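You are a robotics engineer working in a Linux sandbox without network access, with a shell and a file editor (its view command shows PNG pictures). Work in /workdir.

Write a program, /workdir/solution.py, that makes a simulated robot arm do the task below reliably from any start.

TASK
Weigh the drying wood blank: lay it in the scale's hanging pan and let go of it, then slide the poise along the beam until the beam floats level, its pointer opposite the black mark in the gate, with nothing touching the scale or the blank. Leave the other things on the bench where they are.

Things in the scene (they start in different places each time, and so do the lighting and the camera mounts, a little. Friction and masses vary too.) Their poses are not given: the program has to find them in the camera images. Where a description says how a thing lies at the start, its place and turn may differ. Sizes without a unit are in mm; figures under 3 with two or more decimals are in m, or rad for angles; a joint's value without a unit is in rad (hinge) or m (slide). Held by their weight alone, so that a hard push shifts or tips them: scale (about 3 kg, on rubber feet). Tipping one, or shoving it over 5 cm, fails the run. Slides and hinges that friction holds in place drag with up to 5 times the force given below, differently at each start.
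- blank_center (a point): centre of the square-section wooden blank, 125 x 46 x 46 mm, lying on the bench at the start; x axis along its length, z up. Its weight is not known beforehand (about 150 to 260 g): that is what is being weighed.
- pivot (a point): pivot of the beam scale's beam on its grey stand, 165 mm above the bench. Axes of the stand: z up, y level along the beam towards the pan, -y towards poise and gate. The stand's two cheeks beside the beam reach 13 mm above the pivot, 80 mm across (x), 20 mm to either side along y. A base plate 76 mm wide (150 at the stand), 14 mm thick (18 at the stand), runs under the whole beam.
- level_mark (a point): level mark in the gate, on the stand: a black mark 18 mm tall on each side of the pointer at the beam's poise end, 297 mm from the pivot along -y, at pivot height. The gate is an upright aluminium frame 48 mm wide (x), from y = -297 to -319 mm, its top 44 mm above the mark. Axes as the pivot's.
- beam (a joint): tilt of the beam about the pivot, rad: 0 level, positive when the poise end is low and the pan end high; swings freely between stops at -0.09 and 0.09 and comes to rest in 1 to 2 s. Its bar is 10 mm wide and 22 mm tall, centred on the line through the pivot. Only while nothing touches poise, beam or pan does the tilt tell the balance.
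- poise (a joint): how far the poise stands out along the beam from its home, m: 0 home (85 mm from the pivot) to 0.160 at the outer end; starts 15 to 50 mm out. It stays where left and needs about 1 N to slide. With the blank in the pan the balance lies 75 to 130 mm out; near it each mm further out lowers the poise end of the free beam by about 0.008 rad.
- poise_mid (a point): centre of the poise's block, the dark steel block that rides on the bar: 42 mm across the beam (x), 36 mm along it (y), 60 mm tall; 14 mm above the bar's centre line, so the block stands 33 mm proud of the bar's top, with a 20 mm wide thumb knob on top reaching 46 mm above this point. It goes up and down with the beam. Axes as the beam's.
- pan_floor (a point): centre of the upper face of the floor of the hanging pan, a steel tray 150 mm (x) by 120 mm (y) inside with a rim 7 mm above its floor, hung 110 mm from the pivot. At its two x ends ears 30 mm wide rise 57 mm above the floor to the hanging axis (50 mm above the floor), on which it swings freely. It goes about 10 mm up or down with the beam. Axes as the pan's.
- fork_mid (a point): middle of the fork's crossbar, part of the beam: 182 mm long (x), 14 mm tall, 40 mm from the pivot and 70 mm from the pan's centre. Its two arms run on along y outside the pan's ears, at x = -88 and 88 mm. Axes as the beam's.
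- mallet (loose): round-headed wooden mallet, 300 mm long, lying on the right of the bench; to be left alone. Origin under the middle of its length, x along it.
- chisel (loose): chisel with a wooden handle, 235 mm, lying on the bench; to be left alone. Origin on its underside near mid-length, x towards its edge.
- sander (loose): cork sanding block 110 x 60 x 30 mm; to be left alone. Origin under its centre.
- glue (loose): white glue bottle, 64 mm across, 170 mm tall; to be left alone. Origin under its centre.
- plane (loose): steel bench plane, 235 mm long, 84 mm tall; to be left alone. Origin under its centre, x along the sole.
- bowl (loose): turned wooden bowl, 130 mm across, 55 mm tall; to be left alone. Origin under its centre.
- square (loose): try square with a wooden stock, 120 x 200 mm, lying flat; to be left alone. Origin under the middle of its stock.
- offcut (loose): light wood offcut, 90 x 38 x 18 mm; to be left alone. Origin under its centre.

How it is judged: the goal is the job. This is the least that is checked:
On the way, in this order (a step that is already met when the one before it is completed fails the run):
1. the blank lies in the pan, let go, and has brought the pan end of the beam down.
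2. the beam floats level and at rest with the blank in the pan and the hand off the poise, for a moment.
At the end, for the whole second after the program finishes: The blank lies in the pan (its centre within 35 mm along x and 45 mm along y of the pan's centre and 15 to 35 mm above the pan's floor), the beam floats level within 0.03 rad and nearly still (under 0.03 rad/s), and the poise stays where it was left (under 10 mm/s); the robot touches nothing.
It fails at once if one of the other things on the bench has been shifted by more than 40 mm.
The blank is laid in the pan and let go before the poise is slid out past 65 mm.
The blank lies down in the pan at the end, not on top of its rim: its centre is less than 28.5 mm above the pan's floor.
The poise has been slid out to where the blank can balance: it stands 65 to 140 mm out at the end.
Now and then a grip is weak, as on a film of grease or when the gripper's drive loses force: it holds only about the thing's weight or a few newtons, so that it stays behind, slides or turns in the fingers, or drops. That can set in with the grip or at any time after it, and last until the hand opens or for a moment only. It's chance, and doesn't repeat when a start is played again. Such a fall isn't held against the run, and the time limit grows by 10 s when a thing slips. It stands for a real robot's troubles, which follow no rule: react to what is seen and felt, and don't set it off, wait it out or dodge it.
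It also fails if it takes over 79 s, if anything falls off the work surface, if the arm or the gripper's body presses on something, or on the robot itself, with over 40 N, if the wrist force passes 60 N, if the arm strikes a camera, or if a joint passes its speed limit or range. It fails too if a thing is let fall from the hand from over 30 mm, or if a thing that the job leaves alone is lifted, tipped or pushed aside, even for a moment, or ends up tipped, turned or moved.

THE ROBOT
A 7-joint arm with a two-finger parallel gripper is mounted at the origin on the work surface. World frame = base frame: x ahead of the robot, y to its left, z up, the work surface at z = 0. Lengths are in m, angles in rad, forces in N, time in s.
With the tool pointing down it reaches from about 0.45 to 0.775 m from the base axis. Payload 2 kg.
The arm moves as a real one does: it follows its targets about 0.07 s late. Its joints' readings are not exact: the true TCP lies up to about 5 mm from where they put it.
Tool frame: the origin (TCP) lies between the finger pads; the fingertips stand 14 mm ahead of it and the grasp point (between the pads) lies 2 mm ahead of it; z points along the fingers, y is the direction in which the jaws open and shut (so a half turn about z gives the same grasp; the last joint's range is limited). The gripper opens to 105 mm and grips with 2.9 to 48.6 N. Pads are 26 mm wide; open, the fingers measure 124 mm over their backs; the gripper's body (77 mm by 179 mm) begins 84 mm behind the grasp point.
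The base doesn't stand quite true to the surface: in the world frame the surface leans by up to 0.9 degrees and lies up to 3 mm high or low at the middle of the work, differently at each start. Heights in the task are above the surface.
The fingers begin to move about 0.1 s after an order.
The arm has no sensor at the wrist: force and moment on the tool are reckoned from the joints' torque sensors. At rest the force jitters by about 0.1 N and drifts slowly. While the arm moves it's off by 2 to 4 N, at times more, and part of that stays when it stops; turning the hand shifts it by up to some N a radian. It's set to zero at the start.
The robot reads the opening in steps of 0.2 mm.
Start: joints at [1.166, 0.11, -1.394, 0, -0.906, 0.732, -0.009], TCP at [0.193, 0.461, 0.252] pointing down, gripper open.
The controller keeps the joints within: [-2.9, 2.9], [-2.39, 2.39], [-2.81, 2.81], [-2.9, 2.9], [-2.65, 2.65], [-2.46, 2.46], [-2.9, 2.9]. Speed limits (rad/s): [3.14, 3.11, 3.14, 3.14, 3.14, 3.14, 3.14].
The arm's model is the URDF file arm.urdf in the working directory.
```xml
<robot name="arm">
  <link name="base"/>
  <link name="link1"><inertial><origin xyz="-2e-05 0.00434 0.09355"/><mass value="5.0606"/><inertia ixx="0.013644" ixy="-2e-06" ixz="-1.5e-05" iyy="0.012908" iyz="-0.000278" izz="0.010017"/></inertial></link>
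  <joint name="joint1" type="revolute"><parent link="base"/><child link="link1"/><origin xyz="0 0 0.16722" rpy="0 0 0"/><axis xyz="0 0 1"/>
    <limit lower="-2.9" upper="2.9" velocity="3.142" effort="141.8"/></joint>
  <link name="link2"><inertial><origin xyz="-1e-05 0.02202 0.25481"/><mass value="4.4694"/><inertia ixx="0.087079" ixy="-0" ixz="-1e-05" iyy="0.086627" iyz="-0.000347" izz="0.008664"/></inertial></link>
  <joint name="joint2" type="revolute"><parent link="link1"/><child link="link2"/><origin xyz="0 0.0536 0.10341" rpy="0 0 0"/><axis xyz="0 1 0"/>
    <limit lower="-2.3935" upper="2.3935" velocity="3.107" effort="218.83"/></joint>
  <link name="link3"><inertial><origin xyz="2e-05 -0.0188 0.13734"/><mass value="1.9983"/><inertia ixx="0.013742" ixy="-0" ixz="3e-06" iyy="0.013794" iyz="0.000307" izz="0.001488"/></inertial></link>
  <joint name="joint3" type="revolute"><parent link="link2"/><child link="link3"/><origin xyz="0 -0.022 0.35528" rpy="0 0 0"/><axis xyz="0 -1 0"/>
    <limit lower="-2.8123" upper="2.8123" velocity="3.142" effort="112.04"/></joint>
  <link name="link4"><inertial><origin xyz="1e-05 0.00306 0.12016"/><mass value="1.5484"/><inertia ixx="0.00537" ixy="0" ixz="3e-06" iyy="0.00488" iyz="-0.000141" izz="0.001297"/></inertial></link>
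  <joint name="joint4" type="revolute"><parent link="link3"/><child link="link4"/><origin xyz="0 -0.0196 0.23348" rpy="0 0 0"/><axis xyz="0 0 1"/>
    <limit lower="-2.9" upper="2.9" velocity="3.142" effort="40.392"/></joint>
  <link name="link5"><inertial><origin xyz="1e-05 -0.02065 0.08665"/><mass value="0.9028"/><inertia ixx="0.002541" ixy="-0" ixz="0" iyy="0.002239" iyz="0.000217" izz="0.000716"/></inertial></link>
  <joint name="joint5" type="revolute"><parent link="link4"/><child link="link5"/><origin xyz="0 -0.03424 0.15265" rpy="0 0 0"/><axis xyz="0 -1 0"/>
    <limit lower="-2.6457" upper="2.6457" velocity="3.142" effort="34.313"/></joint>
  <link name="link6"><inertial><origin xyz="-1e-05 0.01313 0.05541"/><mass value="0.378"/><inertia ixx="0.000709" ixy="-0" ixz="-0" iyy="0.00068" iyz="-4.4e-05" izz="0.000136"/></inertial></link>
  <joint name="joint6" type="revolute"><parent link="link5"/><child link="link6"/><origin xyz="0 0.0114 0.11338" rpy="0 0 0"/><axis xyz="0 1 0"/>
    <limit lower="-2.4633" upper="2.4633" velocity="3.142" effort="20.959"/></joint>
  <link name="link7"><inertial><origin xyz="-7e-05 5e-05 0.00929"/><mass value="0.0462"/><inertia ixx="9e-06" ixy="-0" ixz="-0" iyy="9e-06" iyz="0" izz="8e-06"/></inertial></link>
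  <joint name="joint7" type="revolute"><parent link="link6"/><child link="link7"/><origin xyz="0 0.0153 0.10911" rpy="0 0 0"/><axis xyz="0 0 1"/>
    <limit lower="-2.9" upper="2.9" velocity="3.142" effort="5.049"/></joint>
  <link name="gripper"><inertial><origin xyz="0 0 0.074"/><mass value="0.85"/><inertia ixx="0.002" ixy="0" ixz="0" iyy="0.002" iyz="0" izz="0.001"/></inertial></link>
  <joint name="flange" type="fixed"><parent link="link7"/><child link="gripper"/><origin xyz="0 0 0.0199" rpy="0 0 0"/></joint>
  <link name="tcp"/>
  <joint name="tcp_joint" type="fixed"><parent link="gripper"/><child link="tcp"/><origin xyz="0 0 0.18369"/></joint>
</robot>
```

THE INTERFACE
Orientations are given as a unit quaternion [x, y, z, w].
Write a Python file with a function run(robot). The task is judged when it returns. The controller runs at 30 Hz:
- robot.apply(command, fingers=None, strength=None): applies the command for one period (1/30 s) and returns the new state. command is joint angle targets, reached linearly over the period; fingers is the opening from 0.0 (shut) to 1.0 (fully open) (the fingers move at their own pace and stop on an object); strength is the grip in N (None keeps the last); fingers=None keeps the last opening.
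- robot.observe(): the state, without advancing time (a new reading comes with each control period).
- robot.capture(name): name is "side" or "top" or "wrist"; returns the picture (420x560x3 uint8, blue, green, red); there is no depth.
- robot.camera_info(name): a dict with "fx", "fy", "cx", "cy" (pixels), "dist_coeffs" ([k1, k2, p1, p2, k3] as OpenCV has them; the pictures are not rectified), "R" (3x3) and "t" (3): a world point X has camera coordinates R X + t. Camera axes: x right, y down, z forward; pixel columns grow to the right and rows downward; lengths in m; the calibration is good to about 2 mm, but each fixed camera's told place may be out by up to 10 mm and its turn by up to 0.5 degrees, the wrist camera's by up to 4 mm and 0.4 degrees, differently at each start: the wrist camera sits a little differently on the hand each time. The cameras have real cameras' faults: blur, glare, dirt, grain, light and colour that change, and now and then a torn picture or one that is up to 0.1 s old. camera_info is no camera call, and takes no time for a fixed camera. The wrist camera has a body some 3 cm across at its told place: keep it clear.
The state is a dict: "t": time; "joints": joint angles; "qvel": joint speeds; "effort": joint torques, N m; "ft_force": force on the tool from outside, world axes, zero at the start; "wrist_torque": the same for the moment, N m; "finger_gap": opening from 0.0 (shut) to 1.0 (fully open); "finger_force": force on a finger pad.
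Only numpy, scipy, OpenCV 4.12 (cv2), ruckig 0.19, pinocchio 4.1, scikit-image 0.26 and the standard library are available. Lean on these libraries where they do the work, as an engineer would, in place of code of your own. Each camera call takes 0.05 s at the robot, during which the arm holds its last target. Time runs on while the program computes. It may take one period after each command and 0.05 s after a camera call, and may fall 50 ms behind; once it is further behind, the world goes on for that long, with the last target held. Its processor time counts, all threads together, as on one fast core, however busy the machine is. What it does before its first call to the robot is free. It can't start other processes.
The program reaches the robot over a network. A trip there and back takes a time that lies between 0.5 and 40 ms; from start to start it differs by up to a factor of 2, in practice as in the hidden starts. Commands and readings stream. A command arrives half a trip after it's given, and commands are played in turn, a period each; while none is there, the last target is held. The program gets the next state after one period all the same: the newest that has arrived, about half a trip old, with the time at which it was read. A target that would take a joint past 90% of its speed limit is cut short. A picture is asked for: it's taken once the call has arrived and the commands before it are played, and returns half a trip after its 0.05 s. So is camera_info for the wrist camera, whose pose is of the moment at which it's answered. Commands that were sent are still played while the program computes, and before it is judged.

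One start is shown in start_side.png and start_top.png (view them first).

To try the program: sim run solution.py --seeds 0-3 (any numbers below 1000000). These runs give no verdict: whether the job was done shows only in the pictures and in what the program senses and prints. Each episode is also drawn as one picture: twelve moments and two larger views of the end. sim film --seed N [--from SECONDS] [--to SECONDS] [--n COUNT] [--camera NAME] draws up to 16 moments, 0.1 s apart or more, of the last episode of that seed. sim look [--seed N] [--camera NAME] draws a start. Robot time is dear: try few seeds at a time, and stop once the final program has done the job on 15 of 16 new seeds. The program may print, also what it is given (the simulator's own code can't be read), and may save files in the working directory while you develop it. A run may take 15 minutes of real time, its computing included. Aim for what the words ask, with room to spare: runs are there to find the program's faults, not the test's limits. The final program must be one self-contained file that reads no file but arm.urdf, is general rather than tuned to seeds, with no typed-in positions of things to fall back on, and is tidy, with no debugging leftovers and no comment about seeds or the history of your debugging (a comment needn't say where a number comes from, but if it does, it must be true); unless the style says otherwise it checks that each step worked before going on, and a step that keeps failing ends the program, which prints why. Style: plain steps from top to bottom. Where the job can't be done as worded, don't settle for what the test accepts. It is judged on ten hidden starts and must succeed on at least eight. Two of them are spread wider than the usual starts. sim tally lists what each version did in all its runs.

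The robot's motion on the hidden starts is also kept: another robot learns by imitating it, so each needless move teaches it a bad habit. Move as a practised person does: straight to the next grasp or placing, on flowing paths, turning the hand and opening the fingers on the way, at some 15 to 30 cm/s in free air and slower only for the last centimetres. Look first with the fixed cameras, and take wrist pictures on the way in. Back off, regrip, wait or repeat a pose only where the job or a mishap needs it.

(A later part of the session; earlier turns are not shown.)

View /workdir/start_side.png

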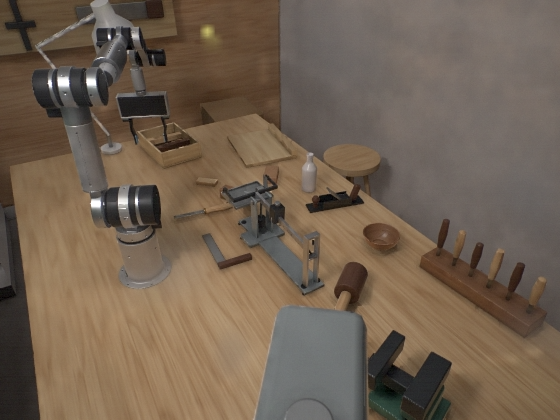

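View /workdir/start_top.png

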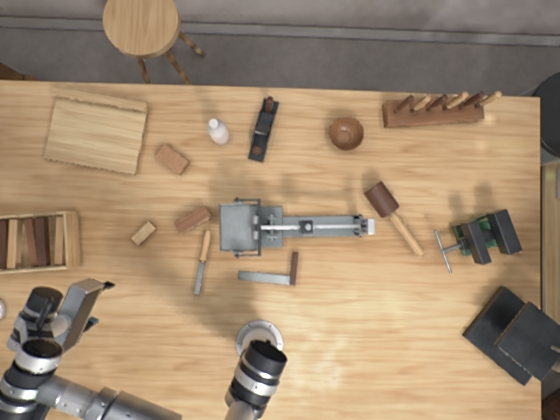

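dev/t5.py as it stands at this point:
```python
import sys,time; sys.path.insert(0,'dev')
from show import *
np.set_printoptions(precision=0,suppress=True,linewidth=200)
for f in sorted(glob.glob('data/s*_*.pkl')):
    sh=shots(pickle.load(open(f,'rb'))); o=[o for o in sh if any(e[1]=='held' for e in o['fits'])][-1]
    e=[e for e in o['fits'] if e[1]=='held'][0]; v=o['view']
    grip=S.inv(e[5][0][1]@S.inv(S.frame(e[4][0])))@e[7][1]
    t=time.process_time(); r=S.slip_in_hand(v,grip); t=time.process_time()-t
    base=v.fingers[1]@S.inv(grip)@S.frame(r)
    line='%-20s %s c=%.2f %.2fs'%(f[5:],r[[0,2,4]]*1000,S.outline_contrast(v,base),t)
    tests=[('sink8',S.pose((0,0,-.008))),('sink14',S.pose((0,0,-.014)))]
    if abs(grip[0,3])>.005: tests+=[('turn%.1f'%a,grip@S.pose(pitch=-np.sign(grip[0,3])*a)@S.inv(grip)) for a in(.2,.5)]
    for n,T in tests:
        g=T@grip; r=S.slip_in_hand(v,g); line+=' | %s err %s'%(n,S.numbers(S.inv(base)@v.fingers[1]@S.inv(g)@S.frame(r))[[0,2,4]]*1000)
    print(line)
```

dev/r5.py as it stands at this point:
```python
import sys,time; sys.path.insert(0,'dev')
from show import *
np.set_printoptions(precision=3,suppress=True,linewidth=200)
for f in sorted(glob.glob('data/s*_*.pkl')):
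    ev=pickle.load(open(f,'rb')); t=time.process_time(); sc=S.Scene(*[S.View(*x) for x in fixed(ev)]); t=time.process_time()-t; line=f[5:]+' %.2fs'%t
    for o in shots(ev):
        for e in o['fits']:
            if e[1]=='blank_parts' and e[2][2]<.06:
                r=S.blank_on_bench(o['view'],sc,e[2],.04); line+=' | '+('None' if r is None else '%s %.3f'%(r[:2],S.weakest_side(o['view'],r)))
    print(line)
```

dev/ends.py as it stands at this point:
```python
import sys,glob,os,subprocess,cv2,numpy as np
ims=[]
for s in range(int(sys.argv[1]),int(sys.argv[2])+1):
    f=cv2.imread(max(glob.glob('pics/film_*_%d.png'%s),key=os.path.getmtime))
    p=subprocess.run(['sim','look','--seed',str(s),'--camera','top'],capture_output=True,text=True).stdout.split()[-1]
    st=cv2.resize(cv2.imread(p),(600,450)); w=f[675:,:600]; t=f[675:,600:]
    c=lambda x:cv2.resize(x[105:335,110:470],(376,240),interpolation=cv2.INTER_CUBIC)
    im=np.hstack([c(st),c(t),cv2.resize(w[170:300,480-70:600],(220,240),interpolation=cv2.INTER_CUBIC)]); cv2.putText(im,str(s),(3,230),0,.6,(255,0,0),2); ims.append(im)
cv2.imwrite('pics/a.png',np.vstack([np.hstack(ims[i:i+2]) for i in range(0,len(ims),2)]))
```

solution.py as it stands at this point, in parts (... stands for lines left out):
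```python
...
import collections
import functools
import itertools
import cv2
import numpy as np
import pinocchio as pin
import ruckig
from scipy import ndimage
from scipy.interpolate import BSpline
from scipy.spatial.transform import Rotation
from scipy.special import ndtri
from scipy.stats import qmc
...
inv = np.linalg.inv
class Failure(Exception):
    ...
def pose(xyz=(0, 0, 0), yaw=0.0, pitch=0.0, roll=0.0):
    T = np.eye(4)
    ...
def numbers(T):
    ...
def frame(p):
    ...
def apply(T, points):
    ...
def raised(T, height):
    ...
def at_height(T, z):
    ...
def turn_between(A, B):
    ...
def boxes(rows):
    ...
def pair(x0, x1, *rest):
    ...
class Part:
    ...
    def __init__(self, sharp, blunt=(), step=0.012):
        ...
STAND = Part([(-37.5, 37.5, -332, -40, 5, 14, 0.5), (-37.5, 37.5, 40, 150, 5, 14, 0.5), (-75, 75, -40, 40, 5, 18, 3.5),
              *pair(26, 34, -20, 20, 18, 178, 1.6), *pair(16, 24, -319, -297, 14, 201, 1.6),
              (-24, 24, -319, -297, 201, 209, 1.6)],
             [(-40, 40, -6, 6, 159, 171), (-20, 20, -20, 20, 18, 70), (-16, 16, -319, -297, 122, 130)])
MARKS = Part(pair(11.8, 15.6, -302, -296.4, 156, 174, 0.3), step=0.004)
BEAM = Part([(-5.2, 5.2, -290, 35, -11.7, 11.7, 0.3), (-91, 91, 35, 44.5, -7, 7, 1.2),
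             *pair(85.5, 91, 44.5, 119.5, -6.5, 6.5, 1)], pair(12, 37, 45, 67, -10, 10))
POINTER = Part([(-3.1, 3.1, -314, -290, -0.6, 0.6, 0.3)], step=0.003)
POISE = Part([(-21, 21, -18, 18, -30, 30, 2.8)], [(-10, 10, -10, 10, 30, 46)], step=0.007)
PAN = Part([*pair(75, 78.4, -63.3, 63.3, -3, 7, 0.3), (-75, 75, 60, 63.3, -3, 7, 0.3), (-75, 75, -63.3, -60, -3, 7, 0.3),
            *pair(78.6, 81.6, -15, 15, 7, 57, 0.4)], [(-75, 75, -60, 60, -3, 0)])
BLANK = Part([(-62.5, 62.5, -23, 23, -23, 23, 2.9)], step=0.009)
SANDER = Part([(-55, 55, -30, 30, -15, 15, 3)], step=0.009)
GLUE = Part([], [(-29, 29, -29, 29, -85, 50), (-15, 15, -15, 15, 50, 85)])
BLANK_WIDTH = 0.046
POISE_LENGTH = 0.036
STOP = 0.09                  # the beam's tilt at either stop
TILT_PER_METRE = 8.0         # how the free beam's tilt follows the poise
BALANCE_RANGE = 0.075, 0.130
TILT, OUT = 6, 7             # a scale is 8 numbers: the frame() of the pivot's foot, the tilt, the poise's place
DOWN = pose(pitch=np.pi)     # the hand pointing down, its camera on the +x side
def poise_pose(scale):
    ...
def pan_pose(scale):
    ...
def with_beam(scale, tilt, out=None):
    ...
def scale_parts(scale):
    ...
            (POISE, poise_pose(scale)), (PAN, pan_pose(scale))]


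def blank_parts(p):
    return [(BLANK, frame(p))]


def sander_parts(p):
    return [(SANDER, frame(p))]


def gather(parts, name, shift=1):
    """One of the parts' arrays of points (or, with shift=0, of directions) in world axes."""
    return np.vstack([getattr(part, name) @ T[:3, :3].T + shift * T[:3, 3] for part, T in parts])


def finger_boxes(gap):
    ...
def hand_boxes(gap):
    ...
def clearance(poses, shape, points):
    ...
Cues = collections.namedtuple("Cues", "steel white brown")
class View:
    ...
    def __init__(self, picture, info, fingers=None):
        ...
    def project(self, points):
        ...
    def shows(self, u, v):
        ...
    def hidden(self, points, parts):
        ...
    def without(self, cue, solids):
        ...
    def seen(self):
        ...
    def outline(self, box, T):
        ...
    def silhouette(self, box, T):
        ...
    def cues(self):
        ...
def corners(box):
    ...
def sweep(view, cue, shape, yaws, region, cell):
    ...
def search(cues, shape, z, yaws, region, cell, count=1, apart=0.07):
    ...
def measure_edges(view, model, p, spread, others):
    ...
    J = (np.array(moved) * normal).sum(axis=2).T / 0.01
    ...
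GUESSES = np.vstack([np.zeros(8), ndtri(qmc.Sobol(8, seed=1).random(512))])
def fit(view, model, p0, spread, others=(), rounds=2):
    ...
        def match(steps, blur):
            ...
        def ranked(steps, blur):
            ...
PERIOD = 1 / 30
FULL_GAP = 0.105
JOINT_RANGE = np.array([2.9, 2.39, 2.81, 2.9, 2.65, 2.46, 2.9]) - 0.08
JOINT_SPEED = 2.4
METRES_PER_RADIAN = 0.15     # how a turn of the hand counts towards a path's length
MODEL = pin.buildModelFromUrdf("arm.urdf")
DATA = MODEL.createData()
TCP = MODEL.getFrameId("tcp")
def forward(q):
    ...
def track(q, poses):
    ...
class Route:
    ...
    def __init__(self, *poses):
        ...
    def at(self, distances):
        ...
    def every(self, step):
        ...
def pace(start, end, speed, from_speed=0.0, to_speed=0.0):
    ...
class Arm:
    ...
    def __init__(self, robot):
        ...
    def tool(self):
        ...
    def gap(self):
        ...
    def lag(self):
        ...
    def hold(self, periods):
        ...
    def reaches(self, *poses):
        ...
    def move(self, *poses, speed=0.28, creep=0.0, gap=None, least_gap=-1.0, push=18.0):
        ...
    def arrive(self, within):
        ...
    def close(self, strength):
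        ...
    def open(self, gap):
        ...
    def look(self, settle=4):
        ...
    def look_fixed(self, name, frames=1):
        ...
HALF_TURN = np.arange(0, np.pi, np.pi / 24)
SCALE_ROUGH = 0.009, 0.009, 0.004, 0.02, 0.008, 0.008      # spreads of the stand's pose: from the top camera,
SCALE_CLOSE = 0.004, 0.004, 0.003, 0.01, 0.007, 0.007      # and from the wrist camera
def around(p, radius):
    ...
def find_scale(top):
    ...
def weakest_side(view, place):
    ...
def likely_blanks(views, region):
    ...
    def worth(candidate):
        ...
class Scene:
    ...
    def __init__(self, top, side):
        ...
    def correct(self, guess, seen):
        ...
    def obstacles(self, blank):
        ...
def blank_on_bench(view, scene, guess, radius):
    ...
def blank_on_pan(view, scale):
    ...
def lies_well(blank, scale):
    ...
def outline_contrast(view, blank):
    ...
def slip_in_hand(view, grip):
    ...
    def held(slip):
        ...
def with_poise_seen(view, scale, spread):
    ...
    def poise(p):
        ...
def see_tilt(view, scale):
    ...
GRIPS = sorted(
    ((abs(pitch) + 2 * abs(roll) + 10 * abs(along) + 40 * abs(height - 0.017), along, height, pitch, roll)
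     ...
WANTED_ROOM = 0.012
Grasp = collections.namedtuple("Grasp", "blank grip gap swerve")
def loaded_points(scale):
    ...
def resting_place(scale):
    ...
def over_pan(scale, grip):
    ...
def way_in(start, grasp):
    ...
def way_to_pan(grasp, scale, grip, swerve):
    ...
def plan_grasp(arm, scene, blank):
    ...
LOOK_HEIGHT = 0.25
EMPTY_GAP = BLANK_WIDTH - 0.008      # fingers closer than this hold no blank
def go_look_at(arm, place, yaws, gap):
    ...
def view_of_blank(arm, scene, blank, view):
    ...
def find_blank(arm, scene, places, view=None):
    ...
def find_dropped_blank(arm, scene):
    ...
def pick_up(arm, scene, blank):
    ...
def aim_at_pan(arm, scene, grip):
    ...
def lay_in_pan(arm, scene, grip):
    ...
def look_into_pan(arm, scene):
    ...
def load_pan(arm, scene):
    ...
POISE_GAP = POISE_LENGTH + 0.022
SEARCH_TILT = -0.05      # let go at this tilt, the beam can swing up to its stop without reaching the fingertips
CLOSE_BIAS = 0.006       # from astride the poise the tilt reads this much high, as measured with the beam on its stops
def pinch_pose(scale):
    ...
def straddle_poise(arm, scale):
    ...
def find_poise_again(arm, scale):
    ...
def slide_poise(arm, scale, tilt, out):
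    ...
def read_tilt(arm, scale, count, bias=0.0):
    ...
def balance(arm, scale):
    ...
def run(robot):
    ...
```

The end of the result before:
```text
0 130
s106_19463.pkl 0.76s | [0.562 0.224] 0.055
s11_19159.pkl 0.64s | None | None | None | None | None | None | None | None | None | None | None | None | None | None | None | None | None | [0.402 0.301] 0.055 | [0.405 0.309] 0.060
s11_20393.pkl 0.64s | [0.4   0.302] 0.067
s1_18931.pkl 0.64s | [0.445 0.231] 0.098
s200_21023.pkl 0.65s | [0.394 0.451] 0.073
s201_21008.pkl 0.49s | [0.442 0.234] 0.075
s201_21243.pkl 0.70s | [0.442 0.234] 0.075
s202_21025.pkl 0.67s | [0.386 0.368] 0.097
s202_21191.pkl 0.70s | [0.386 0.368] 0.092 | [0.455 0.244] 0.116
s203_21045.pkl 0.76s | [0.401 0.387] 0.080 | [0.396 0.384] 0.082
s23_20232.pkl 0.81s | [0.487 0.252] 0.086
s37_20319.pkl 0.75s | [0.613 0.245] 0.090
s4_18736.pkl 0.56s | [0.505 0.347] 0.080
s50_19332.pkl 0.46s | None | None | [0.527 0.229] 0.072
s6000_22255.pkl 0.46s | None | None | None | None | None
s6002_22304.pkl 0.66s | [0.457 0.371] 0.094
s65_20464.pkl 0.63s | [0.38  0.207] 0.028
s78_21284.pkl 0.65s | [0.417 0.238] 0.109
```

```bash
cd /workdir && export OMP_NUM_THREADS=1; cat dev/wide.py | head -40; python3 dev/wide.py | tail -8; python3 dev/t5.py | cut -c1-50
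```

```bash
cd /workdir && sim run solution.py --seeds 6000
```

```text
import sys,time; sys.path.insert(0,'dev')
from show import *
D=pickle.load(open(sorted(glob.glob('data/p0_*'))[0],'rb'))
class R:
    def __init__(s): s.q=D['s']['joints']; s.v=0; s.Q=[]
    def observe(s): return D['s']
    def apply(s,q,**k): s.v=max(s.v,np.abs(q-s.q).max()*30); s.q=q; s.Q.append(q); return dict(D['s'],joints=q)
S.Arm.look=lambda s,settle=4:None
rng=np.random.default_rng(int(sys.argv[1])); n=bad=0; Q=[];vm=0;tm=0
while n<70:
    sc=S.Scene.__new__(S.Scene); sc.clutter={}
    sc.scale=np.array([rng.uniform(.39,.69),rng.uniform(-.2,.14),0,rng.uniform(-.32,.32),0,0,.09,.03])
    b=np.array([rng.uniform(.32,.7),rng.uniform(.15,.52),.023,rng.uniform(0,np.pi),0,0])
    x=S.apply(S.inv(S.frame(sc.scale)),b[:3]); far=S.poise_pose(S.with_beam(sc.scale,0,.13))
    pts=S.gather(S.scale_parts(sc.scale),'points')*(1,1,0)+(0,0,.02)
    if not .42<np.hypot(*b[:2])<.775 or np.hypot(*far[:2,3])>.79 or S.clearance([S.frame(b)],S.BLANK.boxes,pts)<.008: continue
    n+=1; r=R(); arm=S.Arm(r)
    try:
        t=time.process_time(); S.view_of_blank(arm,sc,b,None); tm=max(tm,time.process_time()-t)
        p=S.plan_grasp(arm,sc,b)
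        if p is None: raise S.Failure('no plan')
        g=p.blank@p.grip; arm.move(*S.way_in(arm.tool,g)); arm.move(*S.way_to_pan(g,sc.scale,p.grip,p.swerve)); arm.move(S.resting_place(sc.scale)@p.grip)
        goal=S.frame(sc.scale)@S.pose((-.045,-.02,.285))@S.DOWN; arm.move(S.raised(arm.tool,.05),S.at_height(arm.tool,goal[2,3]),goal)
        S.straddle_poise(arm,S.with_beam(sc.scale,-.09)); arm.move(S.pinch_pose(S.with_beam(sc.scale,0,.132))); arm.move(S.raised(arm.tool,.05))
        Q+=r.Q; vm=max(vm,r.v)
    except S.Failure as e: bad+=1; print(e,sc.scale[[0,1,3]].round(2),'blank',b[[0,1,3]].round(2),'rel',(x[:2]*1000).round(),round(np.degrees(b[3]-sc.scale[3])))
Q=np.array(Q); print(n,bad,'vmax',round(vm,2),'plan s',round(tm,1),Q.min(0).round(1),Q.max(0).round(1))
s106_19463.pkl       [3. 0. 1.] c=0.07 0.07s | sin
s11_19159.pkl        [-1. -1. -0.] c=0.08 0.06s | 
s11_20393.pkl        [ 1. -1.  1.] c=0.09 0.06s | 
s1_18931.pkl         [2. 0. 0.] c=0.05 0.13s | sin
s200_21023.pkl       [1. 1. 0.] c=0.06 0.06s | sin
s201_21008.pkl       [1. 1. 1.] c=0.09 0.07s | sin
s201_21243.pkl       [1. 2. 1.] c=0.09 0.06s | sin
s202_21025.pkl       [-2. -1. -0.] c=0.08 0.06s | 
s202_21191.pkl       [0. 0. 0.] c=0.08 0.07s | sin
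s203_21045.pkl       [-3. -1.  0.] c=0.06 0.06s | 
s23_20232.pkl        [ 4.  4. -0.] c=0.05 0.13s | 
s37_20319.pkl        [ 3. -1.  0.] c=0.06 0.11s | 
s4_18736.pkl         [2. 1. 1.] c=0.08 0.06s | sin
s50_19332.pkl        [ 1. -1.  0.] c=0.07 0.08s | 
Traceback (most recent call last):
  File "/workdir/dev/wide.py", line 9, in <module>
    rng=np.random.default_rng(int(sys.argv[1])); n=bad=0; Q=[];vm=0;tm=0
                                  ~~~~~~~~^^^
IndexError: list index out of range
Traceback (most recent call last):
  File "/workdir/dev/t5.py", line 5, in <module>
    sh=shots(pickle.load(open(f,'rb'))); o=[o for o in sh if any(e[1]=='held' for e in o['fits'])][-1]
                                           ~~~~~~~~~~~~~~~~~~~~~~~~~~~~~~~~~~~~~~~~~~~~~~~~~~~~~~~^^^^
IndexError: list index out of range
```

```text
seed 6000: ran (25.15 s, 0.28 s of it while the program computed)
  peaks (forces smoothed over 0.04 s; joint_speed as a share of its limit): {'wrist_N': 5.05, 'joint_speed': 0.37}
  printed:
    The beam floats at 0.004 rad with the poise 92 mm out.
seed 6000 drawn, picture: /workdir/pics/film_35_6000.png
1 run
```

```bash
cd /workdir && export OMP_NUM_THREADS=1; python3 dev/wide.py 7 | tail -4; md5sum solution.py; sim run solution.py --seeds 7000-7003 && python3 dev/ends.py 7000 7003; sim tally | tail -1
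```

View /workdir/pics/a.png

```text
70 0 vmax 1.74 plan s 0.8 [-0.8 -0.4 -2.  -0.4 -1.1  0.3 -1.8] [ 1.2  1.  -0.3  0.5 -0.5  1.3  2.1]
6713752ce5dd48c015e4f4c25186513a  solution.py
seed 7000: ran (19.89 s, 0.4 s of it while the program computed)
  peaks (forces smoothed over 0.04 s; joint_speed as a share of its limit): {'wrist_N': 4.48, 'joint_speed': 0.3}
  printed:
    The beam floats at 0.001 rad with the poise 99 mm out.
seed 7001: ran (23.62 s, 0.33 s of it while the program computed)
  peaks (forces smoothed over 0.04 s; joint_speed as a share of its limit): {'wrist_N': 4.83, 'joint_speed': 0.41}
  printed:
    The beam floats at 0.004 rad with the poise 94 mm out.
seed 7002: ran (19.9 s, 0.28 s of it while the program computed)
  peaks (forces smoothed over 0.04 s; joint_speed as a share of its limit): {'wrist_N': 4.73, 'joint_speed': 0.27}
  printed:
    The beam floats at 0.013 rad with the poise 97 mm out.
seed 7003: ran (20.4 s, 0.26 s of it while the program computed)
  peaks (forces smoothed over 0.04 s; joint_speed as a share of its limit): {'wrist_N': 5.67, 'joint_speed': 0.34}
  printed:
    The beam floats at 0.009 rad with the poise 100 mm out.
seed 7000 drawn, picture: /workdir/pics/film_39_7000.png
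seed 7001 drawn, picture: /workdir/pics/film_39_7001.png
seed 7002 drawn, picture: /workdir/pics/film_39_7002.png
seed 7003 drawn, picture: /workdir/pics/film_39_7003.png
4 run
version 13, solution.py as it stands: 5 runs, on seeds 6000,7000-7003; peak wrist force 6 N, highest fall 1 mm, largest shift of a thing to be left alone 0 mm
```

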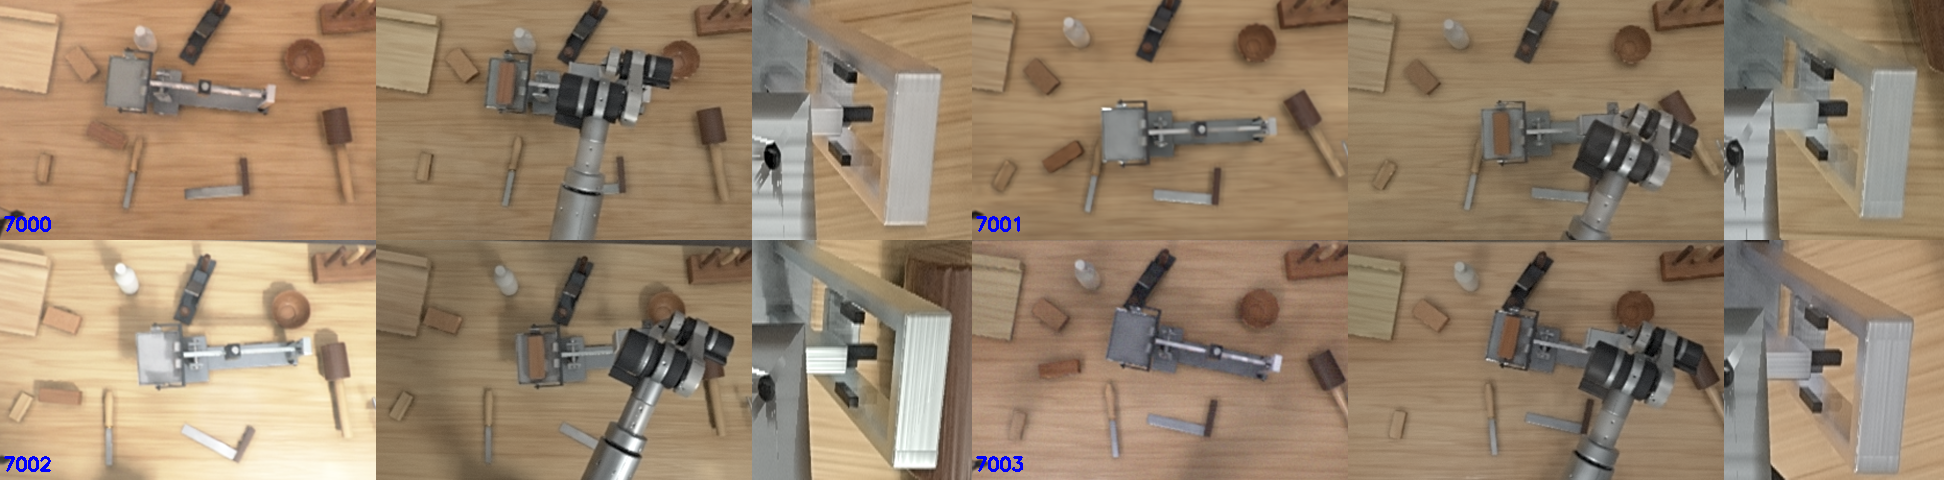

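```bash
cd /workdir && sim run solution.py --seeds 7004-7007 | grep -v drawn && python3 dev/ends.py 7004 7007; sim tally | tail -1
```

View /workdir/pics/a.png

```text
seed 7004: ran (21.57 s, 0.27 s of it while the program computed)
  peaks (forces smoothed over 0.04 s; joint_speed as a share of its limit): {'wrist_N': 4.02, 'joint_speed': 0.26}
  printed:
    The beam floats at 0.004 rad with the poise 78 mm out.
seed 7005: ran (21.75 s, 0.39 s of it while the program computed)
  peaks (forces smoothed over 0.04 s; joint_speed as a share of its limit): {'wrist_N': 5.82, 'joint_speed': 0.44}
  printed:
    The beam floats at 0.005 rad with the poise 107 mm out.
seed 7006: ran (19.81 s, 0.33 s of it while the program computed)
  peaks (forces smoothed over 0.04 s; joint_speed as a share of its limit): {'wrist_N': 4.65, 'joint_speed': 0.18}
  printed:
    The beam floats at -0.001 rad with the poise 97 mm out.
seed 7007: ran (24.0 s, 0.35 s of it while the program computed)
  peaks (forces smoothed over 0.04 s; joint_speed as a share of its limit): {'wrist_N': 5.3, 'joint_speed': 0.24}
  printed:
    The blank slipped from the fingers.
    The beam floats at 0.011 rad with the poise 121 mm out.
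4 run
version 13, solution.py as it stands: 9 runs, on seeds 6000,7000-7007; peak wrist force 6 N, highest fall 1 mm, largest shift of a thing to be left alone 0 mm
```

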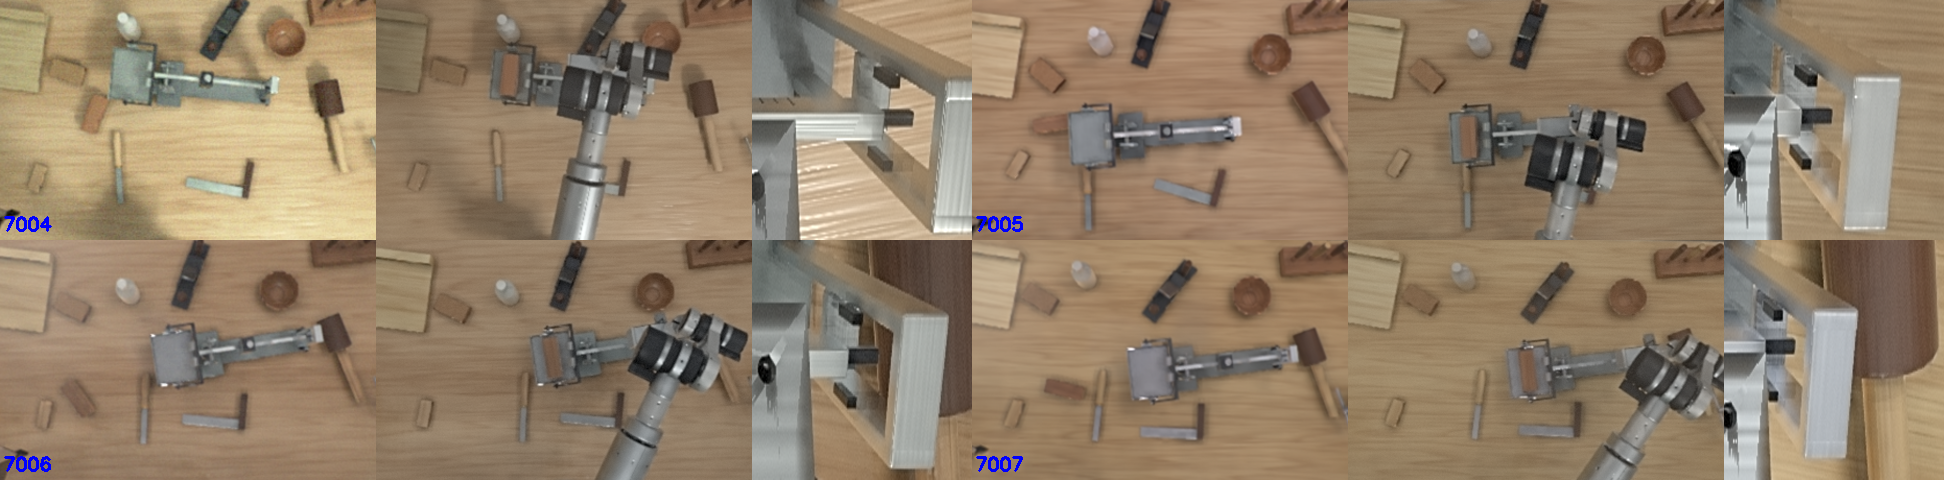

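```bash
cd /workdir && sim run solution.py --seeds 7008-7011 | grep -v drawn && python3 dev/ends.py 7008 7011; sim tally | tail -1
```

View /workdir/pics/a.png

```text
seed 7008: ran (22.37 s, 0.42 s of it while the program computed)
  peaks (forces smoothed over 0.04 s; joint_speed as a share of its limit): {'wrist_N': 4.6, 'joint_speed': 0.46}
  printed:
    The beam floats at 0.003 rad with the poise 76 mm out.
seed 7009: ran (23.0 s, 0.23 s of it while the program computed)
  peaks (forces smoothed over 0.04 s; joint_speed as a share of its limit): {'wrist_N': 5.11, 'joint_speed': 0.25}
  printed:
    The beam floats at 0.001 rad with the poise 90 mm out.
seed 7010: ran (24.74 s, 0.27 s of it while the program computed)
  peaks (forces smoothed over 0.04 s; joint_speed as a share of its limit): {'wrist_N': 5.11, 'joint_speed': 0.33}
  printed:
    The beam floats at 0.002 rad with the poise 128 mm out.
seed 7011: ran (23.37 s, 0.37 s of it while the program computed)
  peaks (forces smoothed over 0.04 s; joint_speed as a share of its limit): {'wrist_N': 4.6, 'joint_speed': 0.42}
  printed:
    The beam floats at 0.012 rad with the poise 93 mm out.
4 run
version 13, solution.py as it stands: 13 runs, on seeds 6000,7000-7011; peak wrist force 6 N, highest fall 1 mm, largest shift of a thing to be left alone 0 mm
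```

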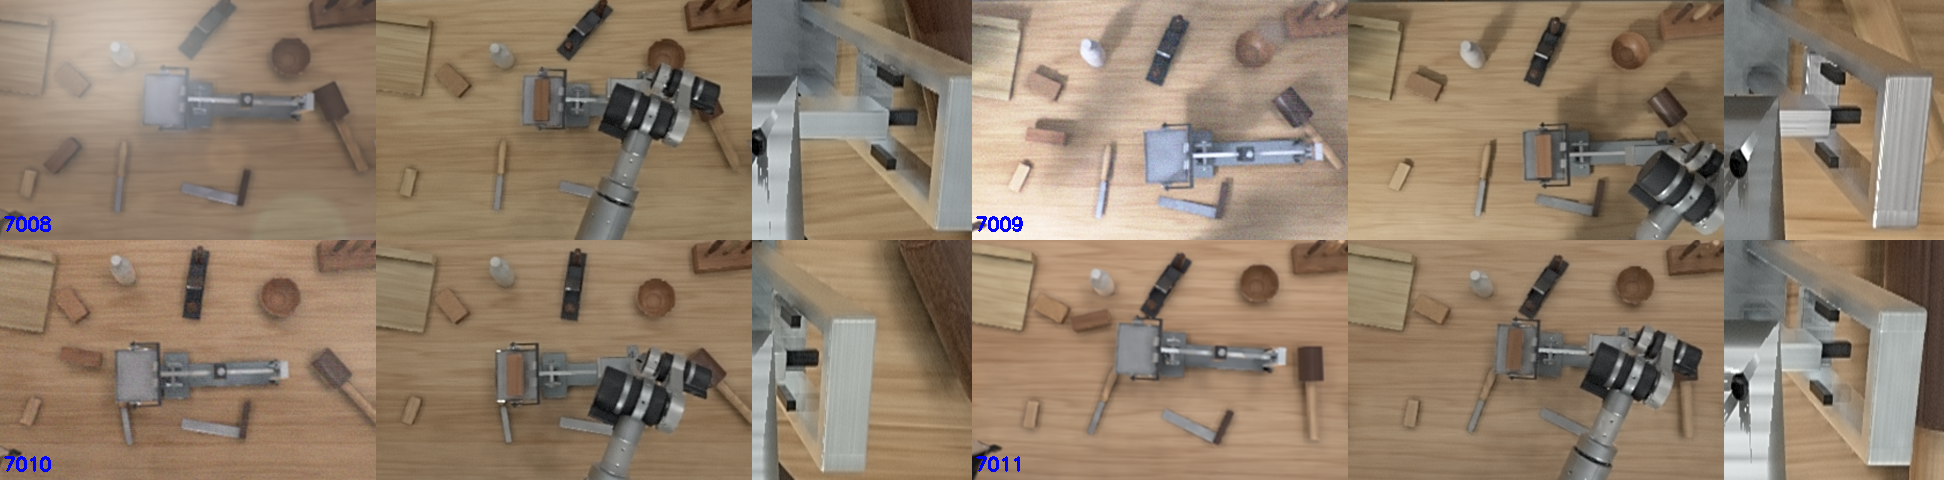

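```bash
cd /workdir && sim run solution.py --seeds 7012-7015 | grep -v drawn && python3 dev/ends.py 7012 7015; sim tally | tail -4; md5sum solution.py; grep -n 'print(' solution.py; grep -niE 'seed|debug|todo' solution.py; python3 - <<'E'
import ast,re
s=open('/workdir/solution.py').read(); t=ast.parse(s)
names=[n.name for n in ast.walk(t) if isinstance(n,(ast.FunctionDef,ast.ClassDef))]+[x.id for n in t.body if isinstance(n,ast.Assign) for y in n.targets for x in ast.walk(y) if isinstance(x,ast.Name)]
print('unused:',[n for n in names if len(re.findall(r'\b'+n+r'\b',s))<2])
E
```

View /workdir/pics/a.png

```text
seed 7012: ran (22.47 s, 0.81 s of it while the program computed)
  peaks (forces smoothed over 0.04 s; joint_speed as a share of its limit): {'wrist_N': 5.72, 'joint_speed': 0.47}
  printed:
    The beam floats at 0.014 rad with the poise 129 mm out.
seed 7013: ran (20.94 s, 0.34 s of it while the program computed)
  peaks (forces smoothed over 0.04 s; joint_speed as a share of its limit): {'wrist_N': 4.96, 'joint_speed': 0.19}
  printed:
    The beam floats at -0.008 rad with the poise 109 mm out.
seed 7014: ran (1.66 s, 0.05 s of it while the program computed)
  peaks (forces smoothed over 0.04 s; joint_speed as a share of its limit): {'wrist_N': 0.02, 'joint_speed': 0.0}
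  printed:
    Stopped: the scale is not to be seen.
seed 7015: ran (21.79 s, 0.7 s of it while the program computed)
  peaks (forces smoothed over 0.04 s; joint_speed as a share of its limit): {'wrist_N': 5.0, 'joint_speed': 0.41}
  printed:
    The beam floats at 0.002 rad with the poise 108 mm out.
4 run
version 10, solution.py: 8 runs, on seeds 5000-5007; peak wrist force 13 N, highest fall 10 mm, largest shift of a thing to be left alone 0 mm
version 11, solution.py: 5 runs, on seeds 5007,6000-6003; peak wrist force 14 N, highest fall 1 mm, largest shift of a thing to be left alone 0 mm
version 12, dev/logged.py: 2 runs, on seeds 6000,6002; peak wrist force 4 N, highest fall 0 mm, largest shift of a thing to be left alone 0 mm
version 13, solution.py as it stands: 17 runs, on seeds 6000,7000-7015; peak wrist force 6 N, highest fall 1 mm, largest shift of a thing to be left alone 0 mm
6713752ce5dd48c015e4f4c25186513a  solution.py
868:        print("The hand met something on its way to the blank.")
874:        print("The grip feels weak: taking hold again.")
878:        print("The fingers missed the blank.")
885:        print("The blank slipped from the fingers.")
923:            print("The blank slipped from the fingers.")
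929:        print("The blank met something above the pan.")
1042:            print("The fingers did not get the poise.")
1066:        print("The beam floats at %.3f rad with the poise %.0f mm out." % (scale[TILT], 1000 * scale[OUT]))
1068:        print("Stopped: %s." % why)
350:GUESSES = np.vstack([np.zeros(8), ndtri(qmc.Sobol(8, seed=1).random(512))])
unused: ['sander_parts', 'run']
Traceback (most recent call last):
  File "/workdir/dev/ends.py", line 4, in <module>
    f=cv2.imread(max(glob.glob('pics/film_*_%d.png'%s),key=os.path.getmtime))
                 ~~~^^^^^^^^^^^^^^^^^^^^^^^^^^^^^^^^^^^^^^^^^^^^^^^^^^^^^^^^
ValueError: max() iterable argument is empty
```

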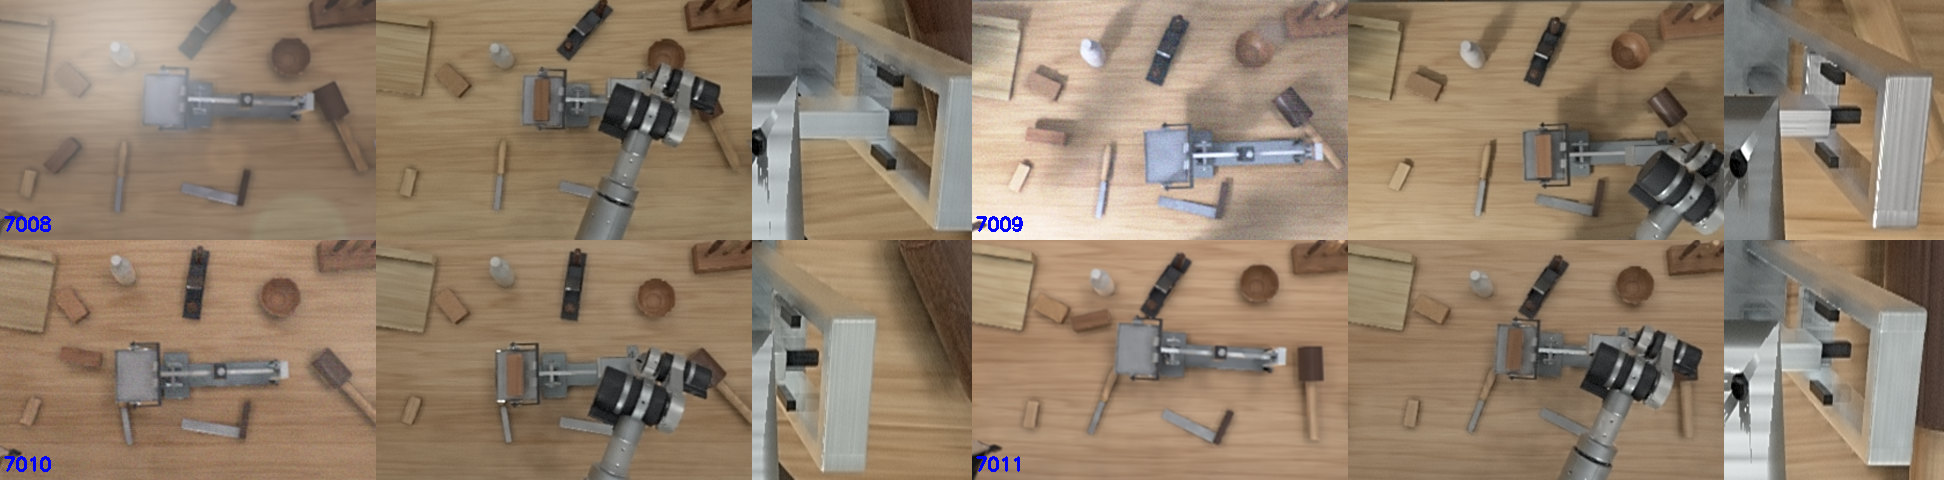

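```bash
cd /workdir && sed -i 's/^for s in range(int(sys.argv\[1\]),int(sys.argv\[2\])+1):/for s in (range(int(sys.argv[1]),int(sys.argv[2])+1) if len(sys.argv)>2 else eval(sys.argv[1])):/' dev/ends.py && python3 dev/ends.py 7012,7013,7015,7015; for c in top side; do cp $(sim look --seed 7014 --camera $c | awk '{print $NF}' | tail -1) data/${c}7014.png; done; python3 -c "
import cv2,numpy as np
cv2.imwrite('pics/b.png',cv2.resize(np.hstack([cv2.imread('data/top7014.png'),cv2.imread('data/side7014.png')]),None,fx=1.6,fy=1.6,interpolation=cv2.INTER_CUBIC))"
```

View /workdir/pics/a.png

View /workdir/pics/b.png

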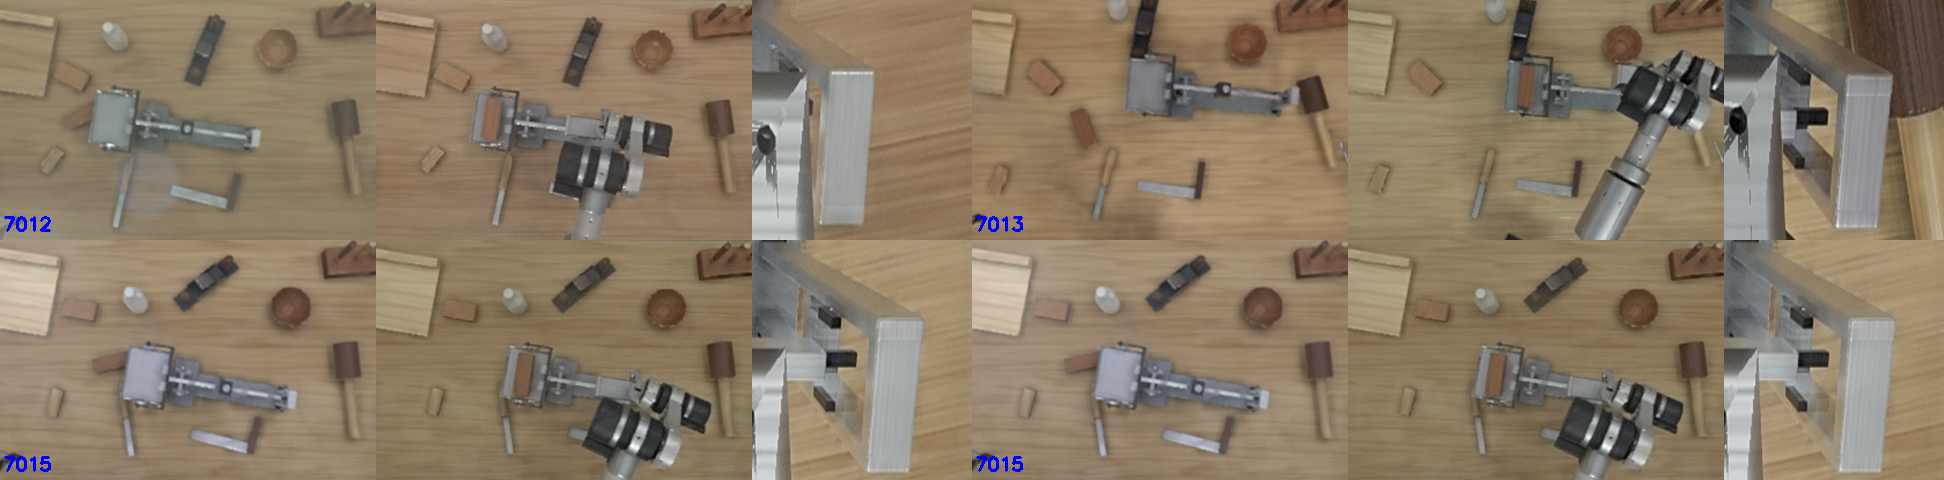

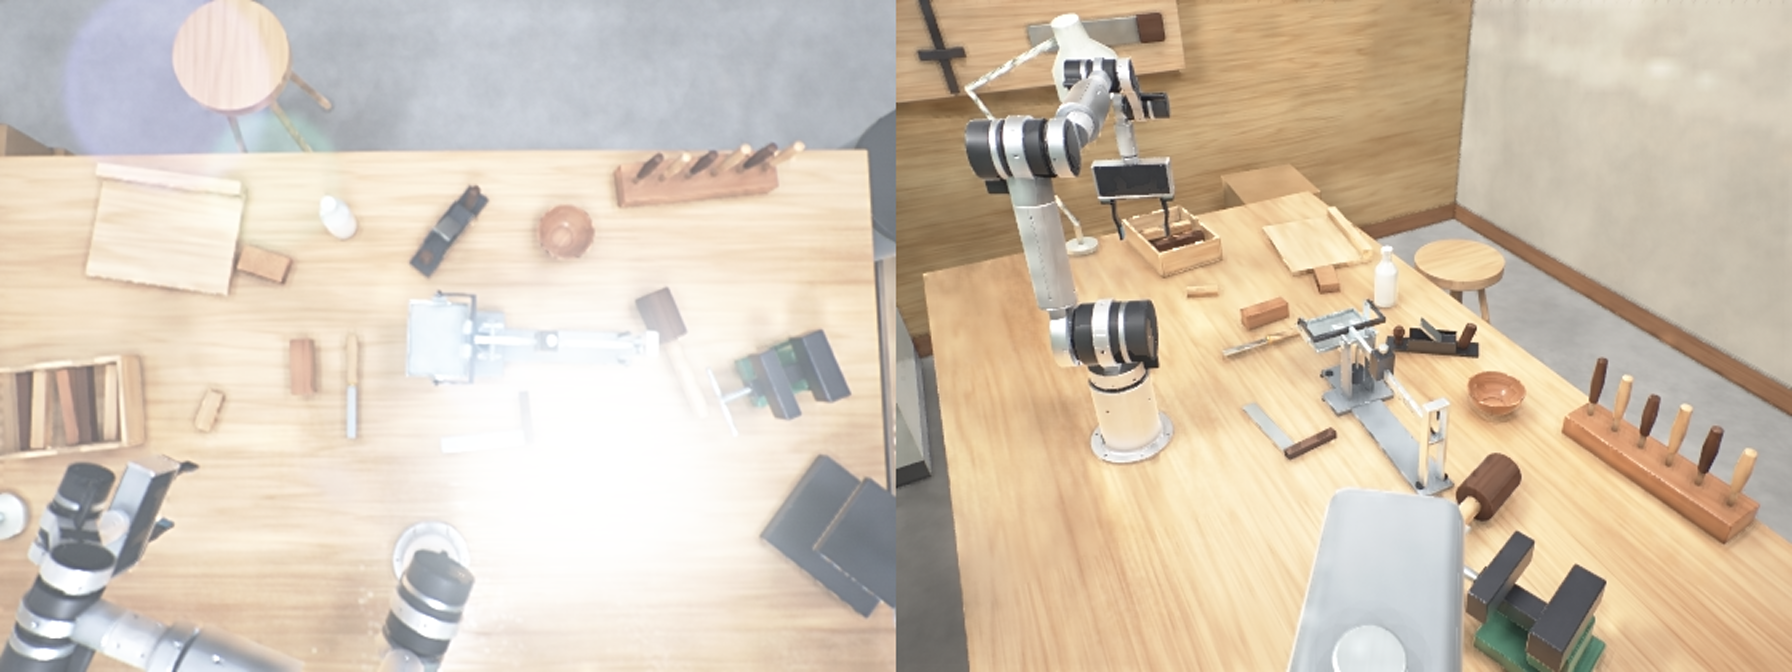

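```bash
cd /workdir && cp $(sim film --seed 7012 --from 18.5 --to 21.5 --n 6 --camera wrist | awk '{print $NF}' | tail -1) pics/b.png; python3 -c "
import cv2
im=cv2.imread('pics/b.png'); print(im.shape); cv2.imwrite('pics/b.png',cv2.resize(im,None,fx=1.6,fy=1.6,interpolation=cv2.INTER_CUBIC))"
```

View /workdir/pics/b.png

```text
(600, 1200, 3)
```

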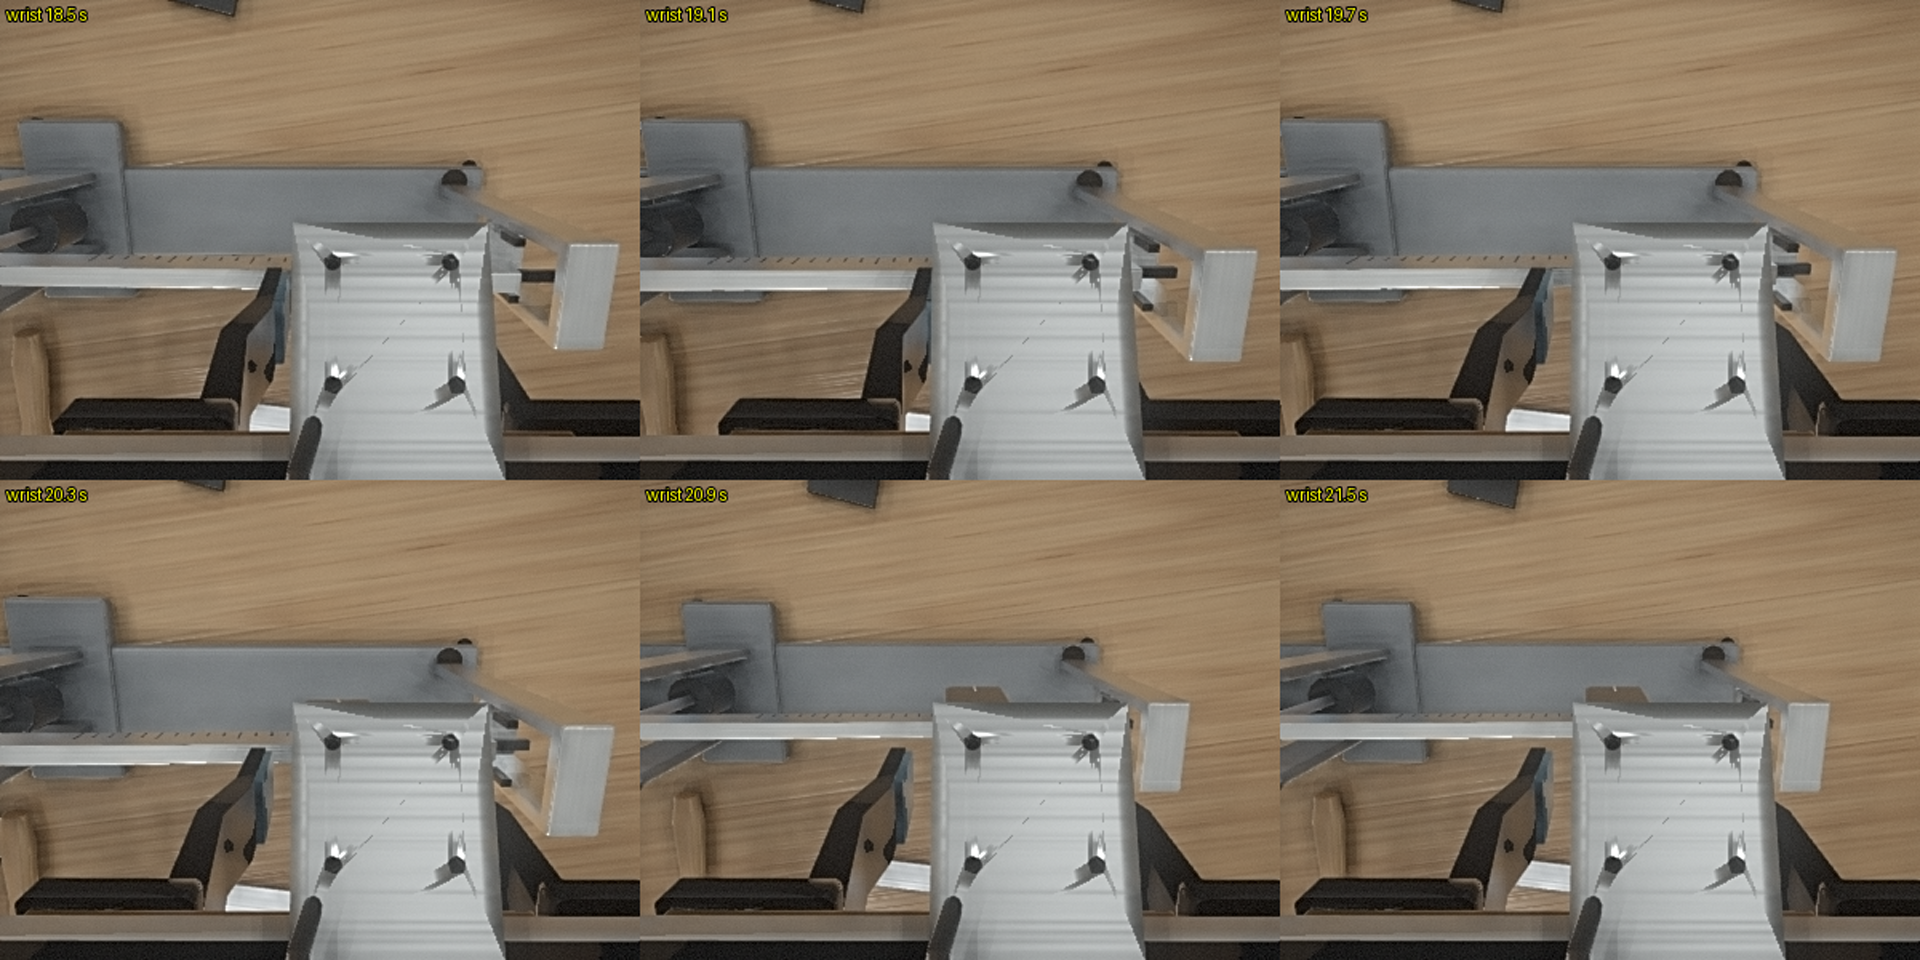

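```bash
cd /workdir && cp solution.py dev/v13.py && python3 - <<'E'
s=open('solution.py').read()
a='''def sander_parts(p):
    return [(SANDER, frame(p))]


'''
assert s.count(a)==1 and s.count('sander_parts')==1
open('solution.py','w').write(s.replace(a,''))
E
diff dev/v13.py solution.py; OMP_NUM_THREADS=1 python3 dev/r5.py | tail -3; python3 -c "import solution; print(solution.run)"; grep -nE 'open\(|buildModel' solution.py
```

```text
144,147d143
< def sander_parts(p):
<     return [(SANDER, frame(p))]
< 
< 
s6002_22304.pkl 0.66s | [0.457 0.371] 0.094
s65_20464.pkl 0.49s | [0.38  0.207] 0.028
s78_21284.pkl 0.49s | [0.417 0.238] 0.109
<function run at 0x7f379c02fd80>
390:MODEL = pin.buildModelFromUrdf("arm.urdf")
533:    def open(self, gap):
871:        arm.open(plan.gap)
875:        arm.open(plan.gap)
923:            arm.open(max(arm.gap, BLANK_WIDTH) + 0.010)
990:    arm.open(POISE_GAP)
1018:    arm.open(max(POISE_GAP, arm.gap + 0.012))
```

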